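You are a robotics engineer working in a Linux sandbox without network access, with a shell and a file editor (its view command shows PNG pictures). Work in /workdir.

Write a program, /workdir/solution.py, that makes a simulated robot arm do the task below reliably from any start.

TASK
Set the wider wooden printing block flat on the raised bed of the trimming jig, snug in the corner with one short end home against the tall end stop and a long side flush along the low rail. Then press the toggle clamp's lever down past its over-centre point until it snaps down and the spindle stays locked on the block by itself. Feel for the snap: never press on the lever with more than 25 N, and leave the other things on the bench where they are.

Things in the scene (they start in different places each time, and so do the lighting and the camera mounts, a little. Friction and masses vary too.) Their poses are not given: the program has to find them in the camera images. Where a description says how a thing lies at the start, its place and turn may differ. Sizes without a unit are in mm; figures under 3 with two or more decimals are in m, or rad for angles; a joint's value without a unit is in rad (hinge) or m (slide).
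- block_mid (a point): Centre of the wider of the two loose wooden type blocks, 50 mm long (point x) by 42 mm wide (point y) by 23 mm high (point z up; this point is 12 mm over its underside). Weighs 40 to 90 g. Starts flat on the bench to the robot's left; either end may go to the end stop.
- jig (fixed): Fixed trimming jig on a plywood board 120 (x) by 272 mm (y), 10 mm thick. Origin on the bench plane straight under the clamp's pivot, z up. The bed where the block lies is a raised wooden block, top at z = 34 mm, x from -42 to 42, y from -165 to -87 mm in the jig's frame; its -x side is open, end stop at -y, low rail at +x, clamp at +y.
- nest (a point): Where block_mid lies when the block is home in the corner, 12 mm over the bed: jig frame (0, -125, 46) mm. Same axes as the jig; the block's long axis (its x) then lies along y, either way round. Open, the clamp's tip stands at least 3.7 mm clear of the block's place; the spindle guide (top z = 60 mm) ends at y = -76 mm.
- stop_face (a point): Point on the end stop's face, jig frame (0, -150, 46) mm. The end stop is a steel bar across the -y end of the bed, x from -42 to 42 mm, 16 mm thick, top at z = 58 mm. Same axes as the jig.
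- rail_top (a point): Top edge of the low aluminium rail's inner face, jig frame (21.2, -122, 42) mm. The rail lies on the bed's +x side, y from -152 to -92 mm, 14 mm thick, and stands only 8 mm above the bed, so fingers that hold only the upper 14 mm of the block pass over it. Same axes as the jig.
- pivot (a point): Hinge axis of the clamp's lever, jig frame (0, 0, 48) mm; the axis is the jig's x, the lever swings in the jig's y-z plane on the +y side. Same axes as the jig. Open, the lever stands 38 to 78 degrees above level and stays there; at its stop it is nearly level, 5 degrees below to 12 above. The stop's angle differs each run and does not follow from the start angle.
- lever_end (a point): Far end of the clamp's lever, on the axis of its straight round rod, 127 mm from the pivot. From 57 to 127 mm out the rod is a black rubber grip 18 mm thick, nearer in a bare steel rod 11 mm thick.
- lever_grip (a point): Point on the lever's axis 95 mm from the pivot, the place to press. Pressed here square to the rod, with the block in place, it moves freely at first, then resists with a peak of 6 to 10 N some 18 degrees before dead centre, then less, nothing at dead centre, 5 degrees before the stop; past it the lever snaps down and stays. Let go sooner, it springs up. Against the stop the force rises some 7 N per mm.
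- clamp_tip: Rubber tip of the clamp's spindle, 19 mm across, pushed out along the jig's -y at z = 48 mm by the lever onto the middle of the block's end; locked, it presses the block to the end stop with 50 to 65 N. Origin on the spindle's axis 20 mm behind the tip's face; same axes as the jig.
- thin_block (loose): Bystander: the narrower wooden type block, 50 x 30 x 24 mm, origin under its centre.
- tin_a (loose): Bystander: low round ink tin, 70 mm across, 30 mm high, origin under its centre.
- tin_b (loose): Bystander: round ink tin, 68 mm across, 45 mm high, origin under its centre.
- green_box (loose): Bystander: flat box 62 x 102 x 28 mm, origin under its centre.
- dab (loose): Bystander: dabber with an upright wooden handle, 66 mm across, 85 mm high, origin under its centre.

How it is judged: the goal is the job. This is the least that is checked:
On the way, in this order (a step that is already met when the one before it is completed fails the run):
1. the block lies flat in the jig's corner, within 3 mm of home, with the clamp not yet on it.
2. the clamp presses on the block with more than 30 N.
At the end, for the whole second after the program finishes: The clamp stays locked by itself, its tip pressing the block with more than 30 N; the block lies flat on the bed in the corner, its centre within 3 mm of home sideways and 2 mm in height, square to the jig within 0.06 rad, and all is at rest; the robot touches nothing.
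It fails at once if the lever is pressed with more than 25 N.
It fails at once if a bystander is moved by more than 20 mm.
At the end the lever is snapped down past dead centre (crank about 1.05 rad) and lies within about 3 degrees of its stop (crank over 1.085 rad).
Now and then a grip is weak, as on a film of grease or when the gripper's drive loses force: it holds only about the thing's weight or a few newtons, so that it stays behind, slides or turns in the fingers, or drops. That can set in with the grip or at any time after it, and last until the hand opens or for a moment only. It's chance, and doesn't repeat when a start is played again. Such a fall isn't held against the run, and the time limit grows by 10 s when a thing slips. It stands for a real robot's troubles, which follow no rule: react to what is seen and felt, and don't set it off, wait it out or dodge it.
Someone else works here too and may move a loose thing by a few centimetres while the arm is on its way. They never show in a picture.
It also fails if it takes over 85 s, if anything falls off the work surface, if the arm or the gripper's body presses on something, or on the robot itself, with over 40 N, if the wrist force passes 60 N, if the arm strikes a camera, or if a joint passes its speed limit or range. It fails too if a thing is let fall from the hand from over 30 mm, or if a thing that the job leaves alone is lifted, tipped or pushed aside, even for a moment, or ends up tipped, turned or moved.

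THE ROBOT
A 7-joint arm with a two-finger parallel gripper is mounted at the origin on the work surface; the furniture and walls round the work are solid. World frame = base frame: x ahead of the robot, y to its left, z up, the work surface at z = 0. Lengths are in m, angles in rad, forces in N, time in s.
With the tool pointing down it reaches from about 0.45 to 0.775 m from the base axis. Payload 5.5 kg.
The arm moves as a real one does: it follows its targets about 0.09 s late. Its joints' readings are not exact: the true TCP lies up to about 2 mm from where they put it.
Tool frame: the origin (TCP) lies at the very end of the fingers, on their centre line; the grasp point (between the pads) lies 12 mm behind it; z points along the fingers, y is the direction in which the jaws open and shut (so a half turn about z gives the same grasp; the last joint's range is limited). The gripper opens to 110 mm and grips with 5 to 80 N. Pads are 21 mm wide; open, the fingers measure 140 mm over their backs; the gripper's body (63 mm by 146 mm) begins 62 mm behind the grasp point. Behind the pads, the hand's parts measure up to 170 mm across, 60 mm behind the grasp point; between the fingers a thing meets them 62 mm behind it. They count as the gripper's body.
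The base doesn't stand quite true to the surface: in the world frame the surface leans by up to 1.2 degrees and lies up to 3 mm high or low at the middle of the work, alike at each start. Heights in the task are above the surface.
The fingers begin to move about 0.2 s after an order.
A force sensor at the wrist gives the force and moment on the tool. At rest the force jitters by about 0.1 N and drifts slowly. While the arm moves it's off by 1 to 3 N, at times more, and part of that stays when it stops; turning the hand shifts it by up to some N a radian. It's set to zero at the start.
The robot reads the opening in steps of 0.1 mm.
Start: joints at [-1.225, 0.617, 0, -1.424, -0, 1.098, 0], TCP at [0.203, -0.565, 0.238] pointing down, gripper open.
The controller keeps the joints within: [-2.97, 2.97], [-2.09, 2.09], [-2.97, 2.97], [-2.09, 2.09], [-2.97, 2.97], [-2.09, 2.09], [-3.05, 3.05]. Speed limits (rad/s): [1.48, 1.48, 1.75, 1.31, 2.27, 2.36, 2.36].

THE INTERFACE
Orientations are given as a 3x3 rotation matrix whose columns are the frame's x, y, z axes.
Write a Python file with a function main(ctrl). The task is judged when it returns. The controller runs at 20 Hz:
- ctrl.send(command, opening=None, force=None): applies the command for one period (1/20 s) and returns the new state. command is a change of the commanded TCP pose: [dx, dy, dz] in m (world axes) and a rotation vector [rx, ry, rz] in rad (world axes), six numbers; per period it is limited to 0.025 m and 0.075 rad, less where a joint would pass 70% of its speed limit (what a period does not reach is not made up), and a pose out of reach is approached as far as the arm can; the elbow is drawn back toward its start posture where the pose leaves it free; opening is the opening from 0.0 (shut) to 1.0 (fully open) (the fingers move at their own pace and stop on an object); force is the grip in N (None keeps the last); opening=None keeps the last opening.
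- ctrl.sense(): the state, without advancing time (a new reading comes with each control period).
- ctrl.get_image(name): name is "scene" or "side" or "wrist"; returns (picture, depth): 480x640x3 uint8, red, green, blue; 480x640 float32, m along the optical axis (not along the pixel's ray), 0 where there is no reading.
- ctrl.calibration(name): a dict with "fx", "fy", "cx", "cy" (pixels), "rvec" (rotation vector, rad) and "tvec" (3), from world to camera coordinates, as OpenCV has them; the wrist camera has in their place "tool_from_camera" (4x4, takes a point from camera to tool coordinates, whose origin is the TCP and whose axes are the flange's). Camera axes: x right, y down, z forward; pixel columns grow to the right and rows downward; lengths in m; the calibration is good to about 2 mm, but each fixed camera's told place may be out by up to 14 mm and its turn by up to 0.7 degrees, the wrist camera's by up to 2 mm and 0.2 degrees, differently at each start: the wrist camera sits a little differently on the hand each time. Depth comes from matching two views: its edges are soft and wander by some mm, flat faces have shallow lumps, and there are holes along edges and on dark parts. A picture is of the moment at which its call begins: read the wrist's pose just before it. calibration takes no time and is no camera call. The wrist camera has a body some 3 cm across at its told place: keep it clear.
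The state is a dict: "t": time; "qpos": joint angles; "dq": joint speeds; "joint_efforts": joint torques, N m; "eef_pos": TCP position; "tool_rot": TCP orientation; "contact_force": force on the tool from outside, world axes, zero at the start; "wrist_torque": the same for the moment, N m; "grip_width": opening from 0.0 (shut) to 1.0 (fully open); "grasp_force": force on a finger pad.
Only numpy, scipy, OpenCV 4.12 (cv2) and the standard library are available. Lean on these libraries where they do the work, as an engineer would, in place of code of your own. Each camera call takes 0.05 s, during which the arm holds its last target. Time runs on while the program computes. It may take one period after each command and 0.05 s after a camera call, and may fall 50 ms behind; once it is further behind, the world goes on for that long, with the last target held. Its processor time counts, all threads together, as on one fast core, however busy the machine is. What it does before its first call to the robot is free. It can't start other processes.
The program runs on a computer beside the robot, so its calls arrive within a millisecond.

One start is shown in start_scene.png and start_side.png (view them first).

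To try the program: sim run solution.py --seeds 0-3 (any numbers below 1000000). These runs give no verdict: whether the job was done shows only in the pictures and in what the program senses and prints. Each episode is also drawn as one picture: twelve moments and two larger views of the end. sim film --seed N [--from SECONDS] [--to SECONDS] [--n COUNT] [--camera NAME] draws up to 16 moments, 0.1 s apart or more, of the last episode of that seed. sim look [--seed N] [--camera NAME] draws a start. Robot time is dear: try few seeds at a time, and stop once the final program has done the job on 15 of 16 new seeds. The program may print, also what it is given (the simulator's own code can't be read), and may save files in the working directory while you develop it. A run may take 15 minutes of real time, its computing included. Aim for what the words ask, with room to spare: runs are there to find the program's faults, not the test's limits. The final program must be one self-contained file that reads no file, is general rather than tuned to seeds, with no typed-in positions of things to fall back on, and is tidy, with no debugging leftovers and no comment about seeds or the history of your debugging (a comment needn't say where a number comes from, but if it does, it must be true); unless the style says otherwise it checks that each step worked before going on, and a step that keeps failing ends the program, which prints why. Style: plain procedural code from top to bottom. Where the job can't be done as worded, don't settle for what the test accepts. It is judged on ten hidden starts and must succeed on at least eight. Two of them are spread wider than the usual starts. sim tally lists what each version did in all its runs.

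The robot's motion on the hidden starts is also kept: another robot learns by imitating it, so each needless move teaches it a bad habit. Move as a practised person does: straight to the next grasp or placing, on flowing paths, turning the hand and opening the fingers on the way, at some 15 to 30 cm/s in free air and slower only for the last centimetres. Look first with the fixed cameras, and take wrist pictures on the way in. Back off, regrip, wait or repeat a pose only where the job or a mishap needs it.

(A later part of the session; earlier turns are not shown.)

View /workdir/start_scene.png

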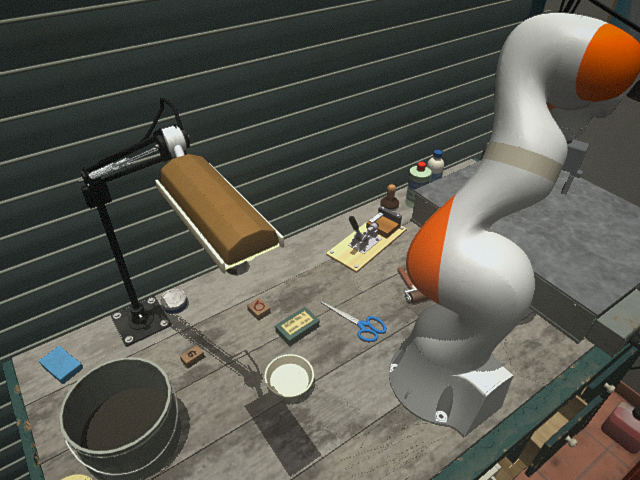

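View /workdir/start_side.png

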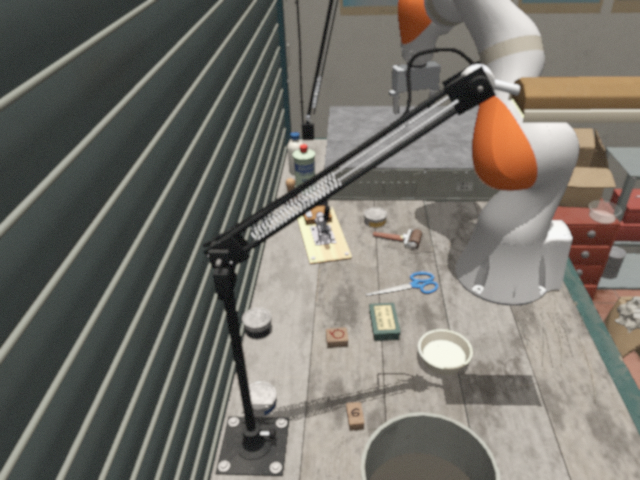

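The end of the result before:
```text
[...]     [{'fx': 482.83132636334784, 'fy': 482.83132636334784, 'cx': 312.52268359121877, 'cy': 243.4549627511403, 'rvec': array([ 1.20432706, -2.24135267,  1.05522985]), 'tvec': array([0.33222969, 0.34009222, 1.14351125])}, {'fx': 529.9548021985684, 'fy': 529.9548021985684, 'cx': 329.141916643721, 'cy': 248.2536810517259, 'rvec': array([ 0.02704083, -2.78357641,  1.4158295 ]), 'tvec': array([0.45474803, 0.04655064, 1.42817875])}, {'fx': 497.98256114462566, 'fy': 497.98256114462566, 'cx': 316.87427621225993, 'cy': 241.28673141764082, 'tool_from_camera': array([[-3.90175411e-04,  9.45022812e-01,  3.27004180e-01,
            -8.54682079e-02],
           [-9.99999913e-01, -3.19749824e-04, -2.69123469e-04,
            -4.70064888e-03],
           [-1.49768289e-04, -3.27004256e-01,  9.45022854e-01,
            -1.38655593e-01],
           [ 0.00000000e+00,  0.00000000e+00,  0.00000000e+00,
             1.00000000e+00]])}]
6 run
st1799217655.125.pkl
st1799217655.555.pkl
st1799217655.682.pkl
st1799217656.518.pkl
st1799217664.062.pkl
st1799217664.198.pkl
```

```bash
cd /workdir; cat > u.py <<'E'
import numpy as np,cv2,pickle,glob
from scipy.spatial.transform import Rotation as Ro
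def pose(cal,s=None):
    if 'rvec' in cal:
        R=Ro.from_rotvec(cal['rvec']).as_matrix(); return R.T,-R.T@cal['tvec']
    T=np.array(cal['tool_from_camera']); return s['tool_rot']@T[:3,:3], s['eef_pos']+s['tool_rot']@T[:3,3]
def cloud(d,cal,s=None):
    R,t=pose(cal,s); v,u=np.mgrid[:480,:640]
    P=np.dstack([(u-cal['cx'])/cal['fx']*d,(v-cal['cy'])/cal['fy']*d,d])
    return P@R.T+t
def top(P,img,ok,zr=(-.02,.1),res=.002,xr=(-.1,.95),yr=(-.8,.9)):
    p=P[ok];c=img[ok];o=np.argsort(p[:,2]);p=p[o];c=c[o]
    H=int((xr[1]-xr[0])/res);W=int((yr[1]-yr[0])/res)
    r=((xr[1]-p[:,0])/res).astype(int);q=((yr[1]-p[:,1])/res).astype(int)
    m=(r>=0)&(r<H)&(q>=0)&(q<W)
    A=np.zeros((H,W,3),np.uint8);B=A.copy()
    col=cv2.applyColorMap(np.clip((p[:,2]-zr[0])/(zr[1]-zr[0])*255,0,255).astype(np.uint8)[:,None],cv2.COLORMAP_TURBO)[:,0]
    A[r[m],q[m]]=c[m][:,::-1];B[r[m],q[m]]=col[m]
    return A,B
E
python3 -c "
from u import *
o=pickle.load(open(sorted(glob.glob('d/st*'))[0],'rb'))
rows=[]
Ps=[];Is=[];Ok=[]
for n in ('scene','side'):
    (im,d),cal=o[n];P=cloud(d,cal);print(pose(cal)[1])
    z=cv2.applyColorMap(np.clip((P[...,2]+.02)/.1*255,0,255).astype(np.uint8),cv2.COLORMAP_TURBO);z[d==0]=0
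    rows.append(np.hstack([im[...,::-1],z]))
    Ps.append(P);Is.append(im);Ok.append(d>0)
cv2.imwrite('a.png',cv2.resize(np.vstack(rows),None,fx=1.5,fy=1.5))
P=np.vstack(Ps);I=np.vstack(Is);ok=np.vstack(Ok)
A,B=top(P,I,ok&(P[...,2]<.8),(0,.8),res=.003)
cv2.imwrite('b.png',cv2.resize(np.vstack([A,B]),None,fx=2,fy=2,interpolation=0))
"
```

View /workdir/a.png

View /workdir/b.png

```text
[-0.35660907  0.64179997  0.99873211]
[0.39526774 1.14929135 0.8868104 ]
```

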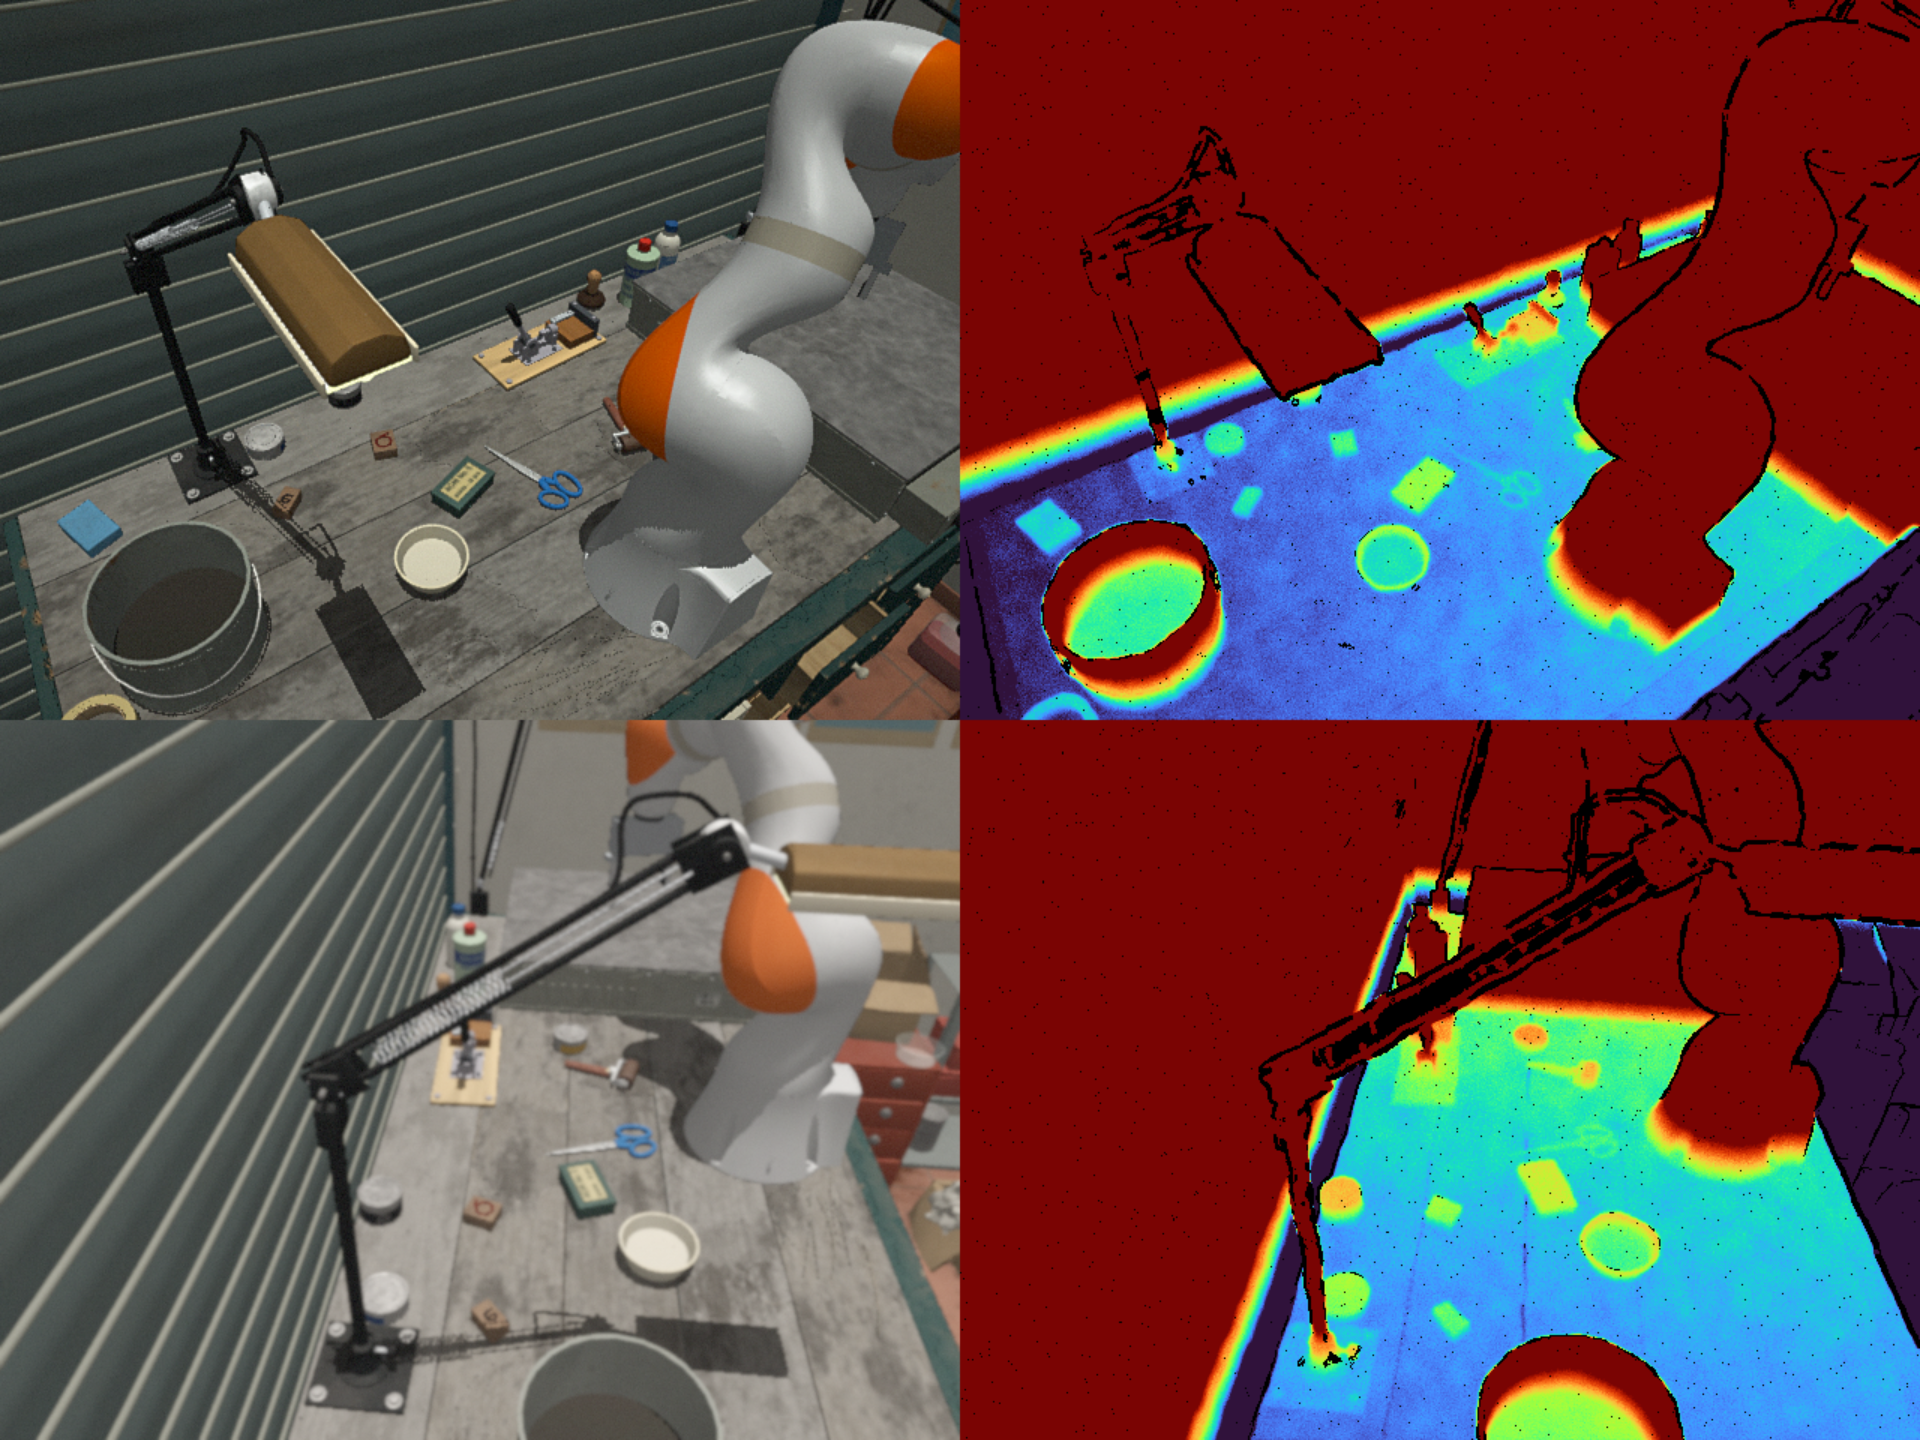

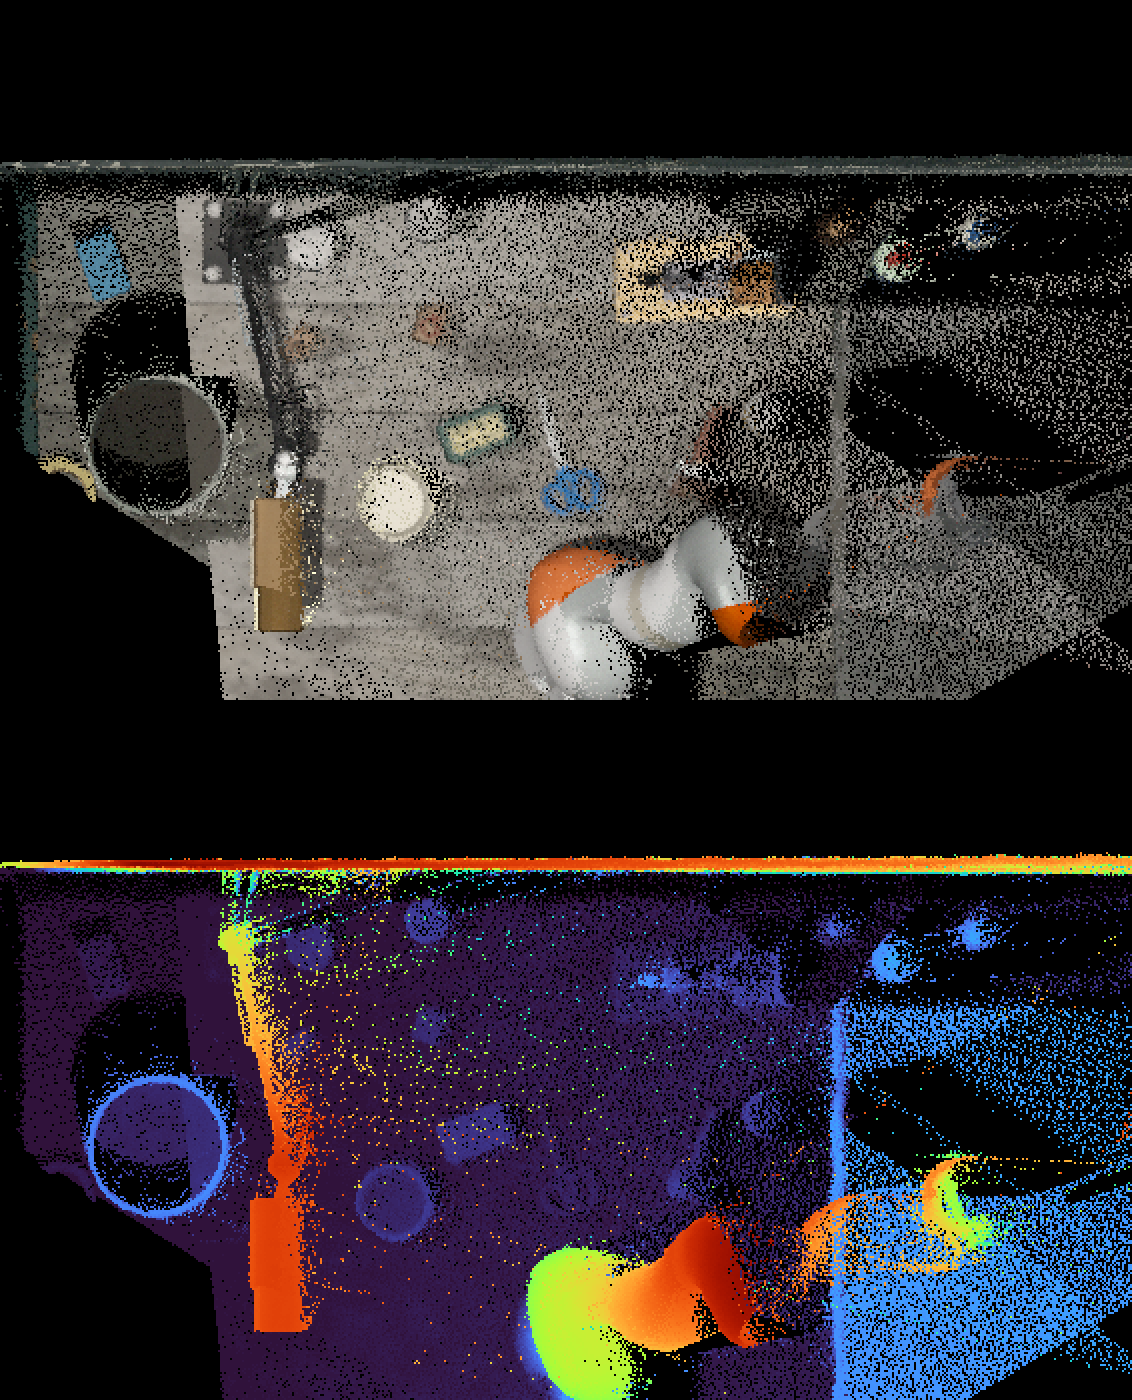

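```bash
cd /workdir; cat > ex.py <<'E'
import numpy as np, pickle
from scipy.spatial.transform import Rotation as Ro
def Rd(a): return np.array([[np.cos(a),np.sin(a),0],[np.sin(a),-np.cos(a),0],[0,0,-1.]])
def main(ctrl):
    s=ctrl.sense(); C=[s['eef_pos'].copy(),s['tool_rot'].copy()]; log=[];pics=[]
    def pic():
        s=ctrl.sense(); pics.append((s,ctrl.get_image('wrist'),ctrl.calibration('wrist')))
    def go(p,a,T,op=None,at=()):
        p=np.array(p);p0=C[0].copy();R0=C[1].copy();rv=Ro.from_matrix(Rd(a)@R0.T).as_rotvec();n=int(T*20)
        for i in range(1,n+1):
            u=i/n;u=u*u*(3-2*u);q=p0+(p-p0)*u;R=Ro.from_rotvec(rv*u).as_matrix()@R0
            s=ctrl.send(np.r_[q-C[0],Ro.from_matrix(R@C[1].T).as_rotvec()],opening=op);C[0]=q;C[1]=R;log.append((q,R,s))
            if i in at: pic()
    h=np.pi/2
    go([.47,-.2,.24],h,2.2,at=(30,36));go(C[0],h,.5);pic()
    go([.5,-.1,.24],h,1,at=(10,));go(C[0],h,.5);pic()
    go([.46,.23,.22],h,2,at=(10,20,30));go(C[0],h,.5);pic()
    go([.46,.25,.12],h,1,op=.7);go(C[0],h,.5);pic()
    go([.46,.25,.06],h,1);go(C[0],h,.5);pic()
    go([.46,.2,.24],h,1.2);go([.5,-.2,.24],h,2.2);go([.52,-.23,.14],h,1,op=.4);go(C[0],h,.5);pic()
    go([.52,-.23,.09],h,1,op=0);go(C[0],h,.5);pic()
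    go([.52,-.23,.24],h,1);go([.5,-.1,.24],-h+.1,3.4);go(C[0],-h+.1,.5);pic()
    pickle.dump((log,pics),open('d/ex.pkl','wb'))
E
sim run ex.py --seeds 0; python3 -c "
from u import *
log,pics=pickle.load(open('d/ex.pkl','rb'))
np.set_printoptions(precision=4,suppress=True,linewidth=150)
for q,R,s in log[::6]: print(round(s['t'],2),q,s['eef_pos']-q,s['contact_force'].round(1),s['qpos'][6].round(2))
I=[p[1][0][...,::-1] for p in pics];print(len(I))
I+= [I[0]*0]*3
cv2.imwrite('a.png',np.vstack([np.hstack(I[i:i+3]) for i in (1,4,7,10)]))
Z=[]
for s,(im,d),cal in pics:
    P=cloud(d,cal,s);z=cv2.applyColorMap(np.clip((P[...,2]+.01)/.08*255,0,255).astype(np.uint8),cv2.COLORMAP_TURBO);z[d==0]=0;Z.append(z)
Z+=[Z[0]*0]*3
cv2.imwrite('b.png',np.vstack([np.hstack(Z[i:i+3]) for i in (1,4,7,10)]))
"
```

View /workdir/a.png

View /workdir/b.png

```text
seed 0: ran (23.0 s)
  peaks (forces smoothed over 0.04 s; joint_speed as a share of its limit): {'wrist_N': 4.69, 'joint_speed': 0.7}
seed 0 drawn, picture: /workdir/pics/film_7_0.png
1 run
0.05 [ 0.2038 -0.564   0.2375] [-0.0003 -0.0005 -0.    ] [ 0.  -0.3  0.1] 0.0
0.35 [ 0.2215 -0.5398  0.2377] [-0.007  -0.0095 -0.0001] [-0.6  0.5  0.7] 0.04
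0.65 [ 0.2594 -0.4879  0.238 ] [-0.0118 -0.0164 -0.0001] [-0.4  0.5  0.1] 0.17
0.95 [ 0.3096 -0.4193  0.2385] [-0.0144 -0.0201 -0.0001] [ 0.1 -1.4 -0.9] 0.37
1.25 [ 0.3638 -0.3452  0.239 ] [-0.0148 -0.0207 -0.0001] [ 1.1 -0.3 -0. ] 0.61
1.6 [ 0.4139 -0.2767  0.2395] [-0.009  -0.0126 -0.0001] [ 0.8 -1.5  0.1] 0.88
1.95 [ 0.4519 -0.2247  0.2398] [-0.0062 -0.0085 -0.0001] [ 2.6 -1.6 -0.5] 1.08
2.25 [ 0.4696 -0.2006  0.24  ] [-0.0028 -0.0039 -0.    ] [ 3.5 -0.1  0.4] 1.18
2.55 [ 0.47 -0.2   0.24] [-0.  0. -0.] [ 2.7 -1.1 -0.4] 1.19
2.9 [ 0.4702 -0.1993  0.24  ] [-0.0002 -0.0007 -0.    ] [ 2.8 -1.5 -0.3] 1.19
3.2 [ 0.4785 -0.1718  0.24  ] [-0.003  -0.0103 -0.    ] [ 2.2 -2.2 -0.2] 1.22
3.55 [ 0.4915 -0.1282  0.24  ] [-0.0034 -0.0116  0.    ] [ 2.9 -2.1 -0.9] 1.32
3.85 [ 0.4998 -0.1007  0.24  ] [-0.0014 -0.0047  0.    ] [ 3.4 -0.2  0.1] 1.39
4.15 [ 0.5  -0.1   0.24] [-0. -0. -0.] [ 2.5 -0.7 -0. ] 1.4
4.5 [ 0.4999 -0.0994  0.24  ] [ 0.0001 -0.0006  0.    ] [ 2.8 -1.1 -0.1] 1.4
4.8 [ 0.4968 -0.0732  0.2384] [ 0.0013 -0.0103  0.0006] [ 2.5 -2.3 -0.4] 1.43
5.15 [ 0.4901 -0.0181  0.235 ] [ 0.0021 -0.0167  0.001 ] [ 1.2 -2.9 -1.1] 1.53
5.45 [0.4815 0.0526 0.2307] [ 0.0027 -0.0204  0.0013] [ 2.3 -1.3  0.4] 1.67
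5.8 [0.4727 0.1256 0.2263] [ 0.0026 -0.0198  0.0012] [ 3.4 -1.2  0.4] 1.83
6.15 [0.4652 0.1874 0.2226] [ 0.0013 -0.0107  0.0007] [ 2.5 -2.1  0.5] 1.98
6.45 [0.4606 0.2247 0.2203] [ 0.001  -0.0077  0.0005] [ 2.6  0.2 -0.3] 2.06
6.75 [0.46 0.23 0.22] [-0.     -0.0001 -0.    ] [ 2.8 -0.7  0.1] 2.08
7.05 [0.46 0.23 0.22] [-0.  0. -0.] [ 2.7 -0.9 -0.1] 2.08
7.4 [0.46   0.2331 0.2044] [ 0.0001 -0.0015  0.0076] [ 2.7 -1.   1.7] 2.08
7.7 [0.46   0.2415 0.1625] [ 0.0001 -0.0024  0.0124] [ 2.6 -0.5 -0.5] 2.09
8.0 [0.46   0.2488 0.1261] [-0.     -0.0016  0.0082] [ 2.1 -1.1 -0.6] 2.11
8.3 [0.46 0.25 0.12] [-0.0001 -0.      0.0001] [ 2.8 -1.1 -0. ] 2.11
8.6 [0.46 0.25 0.12] [-0.  0. -0.] [ 2.6 -1.1  0.3] 2.11
8.95 [0.46   0.25   0.1106] [0.0001 0.     0.0046] [ 1.8 -1.5  0.5] 2.1
9.25 [0.46   0.25   0.0855] [0.     0.     0.0075] [ 2.8 -1.1  0.3] 2.1
9.55 [0.46   0.25   0.0636] [-0.     -0.      0.0049] [ 2.9 -1.  -0.7] 2.1
9.85 [0.46 0.25 0.06] [-0.     -0.      0.0001] [ 2.9 -1.1  0.1] 2.1
10.15 [0.46 0.25 0.06] [-0.  0. -0.] [ 2.8 -1.2  0.1] 2.09
10.5 [0.46   0.2444 0.0802] [-0.0001  0.0027 -0.01  ] [ 2.9 -0.9 -0.7] 2.09
10.8 [0.46   0.2281 0.1388] [ 0.0001  0.005  -0.018 ] [ 1.7 -2.3 -0.2] 2.06
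11.1 [0.46   0.2103 0.203 ] [ 0.0002  0.0047 -0.0168] [ 2.8 -2.2 -0.1] 2.02
11.4 [0.46   0.2003 0.2391] [ 0.0002  0.0017 -0.0061] [ 2.9 -1.7  0.9] 1.99
11.7 [0.4614 0.1857 0.24  ] [-0.0007  0.0072 -0.    ] [ 2.5 -0.4  0.3] 1.97
12.0 [0.4662 0.1375 0.24  ] [-0.0015  0.0158 -0.    ] [ 3.1 -1.  -0.8] 1.89
12.3 [0.4733 0.067  0.24  ] [-0.0019  0.021   0.    ] [ 2.5 -0.2 -0.4] 1.74
12.6 [ 0.4814 -0.0136  0.24  ] [-0.002   0.0228  0.    ] [3.  0.4 0.6] 1.57
12.9 [ 0.4892 -0.0922  0.24  ] [-0.0019  0.0212  0.    ] [ 2.5 -1.2 -0.7] 1.39
13.2 [ 0.4957 -0.1566  0.24  ] [-0.0015  0.0162  0.    ] [ 2.6 -1.5  0.6] 1.25
13.5 [ 0.4995 -0.1947  0.24  ] [-0.0007  0.0078 -0.    ] [ 2.5 -1.4 -0.1] 1.17
13.8 [ 0.5012 -0.2018  0.2339] [-0.0008  0.0013  0.0042] [ 2.4 -1.3  1.5] 1.15
14.1 [ 0.5085 -0.2128  0.1975] [-0.0022  0.0035  0.0119] [ 2.3 -0.3  1.6] 1.14
14.4 [ 0.5169 -0.2253  0.1556] [-0.0021  0.0032  0.0106] [ 3.3 -2.1 -0.6] 1.12
14.7 [ 0.52 -0.23  0.14] [-0.0003  0.0004  0.001 ] [ 3.  -1.1 -1.2] 1.12
15.0 [ 0.52 -0.23  0.14] [-0.  0. -0.] [ 2.8 -0.9 -0. ] 1.12
15.35 [ 0.52  -0.23   0.137] [ 0.     -0.      0.0021] [ 2.9 -1.2  0.3] 1.12
15.65 [ 0.52   -0.23    0.1187] [ 0.     -0.      0.0059] [ 3.5 -1.7  0. ] 1.12
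15.95 [ 0.52   -0.23    0.0978] [-0.      0.      0.0053] [ 2.9 -0.6 -0.2] 1.13
16.25 [ 0.52 -0.23  0.09] [-0.0001  0.      0.0005] [ 2.9 -1.2 -0.3] 1.13
16.55 [ 0.52 -0.23  0.09] [-0.  0. -0.] [ 2.6 -0.9  0.3] 1.13
16.9 [ 0.52   -0.23    0.0991] [-0.0001  0.0001 -0.0063] [ 3.5 -1.  -1.5] 1.13
17.2 [ 0.52   -0.23    0.1538] [ 0.     -0.     -0.0178] [ 3.2 -1.6 -1.1] 1.14
17.5 [ 0.52   -0.23    0.2166] [ 0.0002 -0.     -0.0159] [ 2.9 -0.4  0.4] 1.14
17.8 [ 0.52   -0.2299  0.24  ] [ 0.0002 -0.0002 -0.0015] [ 2.9 -1.   1.8] 1.14
18.1 [ 0.5194 -0.2262  0.24  ] [ 0.0002 -0.0015 -0.    ] [ 2.8 -1.6  0. ] 1.2
18.4 [ 0.5181 -0.2176  0.24  ] [ 0.0004 -0.0028 -0.    ] [ 4.5 -2.1  0.3] 1.37
18.7 [ 0.5162 -0.2052  0.24  ] [ 0.0005 -0.0037 -0.    ] [ 6.3 -4.4 -0.3] 1.63
19.0 [ 0.5139 -0.1902  0.24  ] [ 0.0007 -0.0044 -0.    ] [ 6.6 -7.8 -0.3] 1.97
19.3 [ 0.5113 -0.1736  0.24  ] [ 0.0007 -0.0047 -0.    ] [  5.9 -10.2   0.1] 2.35
19.6 [ 0.5087 -0.1564  0.24  ] [ 0.0007 -0.0048 -0.    ] [  6.3 -12.9  -0.8] 2.75
19.9 [ 0.5061 -0.1398  0.24  ] [ 0.0004 -0.0068 -0.0012] [  2.8 -15.8   0.2] 3.03
20.2 [ 0.5038 -0.1248  0.24  ] [-0.0006 -0.0144 -0.0045] [  2.3 -16.7   0.2] 3.05
20.5 [ 0.5019 -0.1124  0.24  ] [-0.002  -0.0188 -0.0068] [  0.2 -17.3  -0.3] 3.05
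20.8 [ 0.5006 -0.1038  0.24  ] [-0.0025 -0.0203 -0.0071] [ -1.1 -17.5  -0. ] 3.05
21.1 [ 0.5    -0.1001  0.24  ] [-0.0025 -0.0202 -0.0067] [ -1.5 -17.2   0. ] 3.05
21.4 [ 0.5  -0.1   0.24] [-0.0024 -0.0191 -0.0068] [ -2.  -17.    0.1] 3.05
14
```

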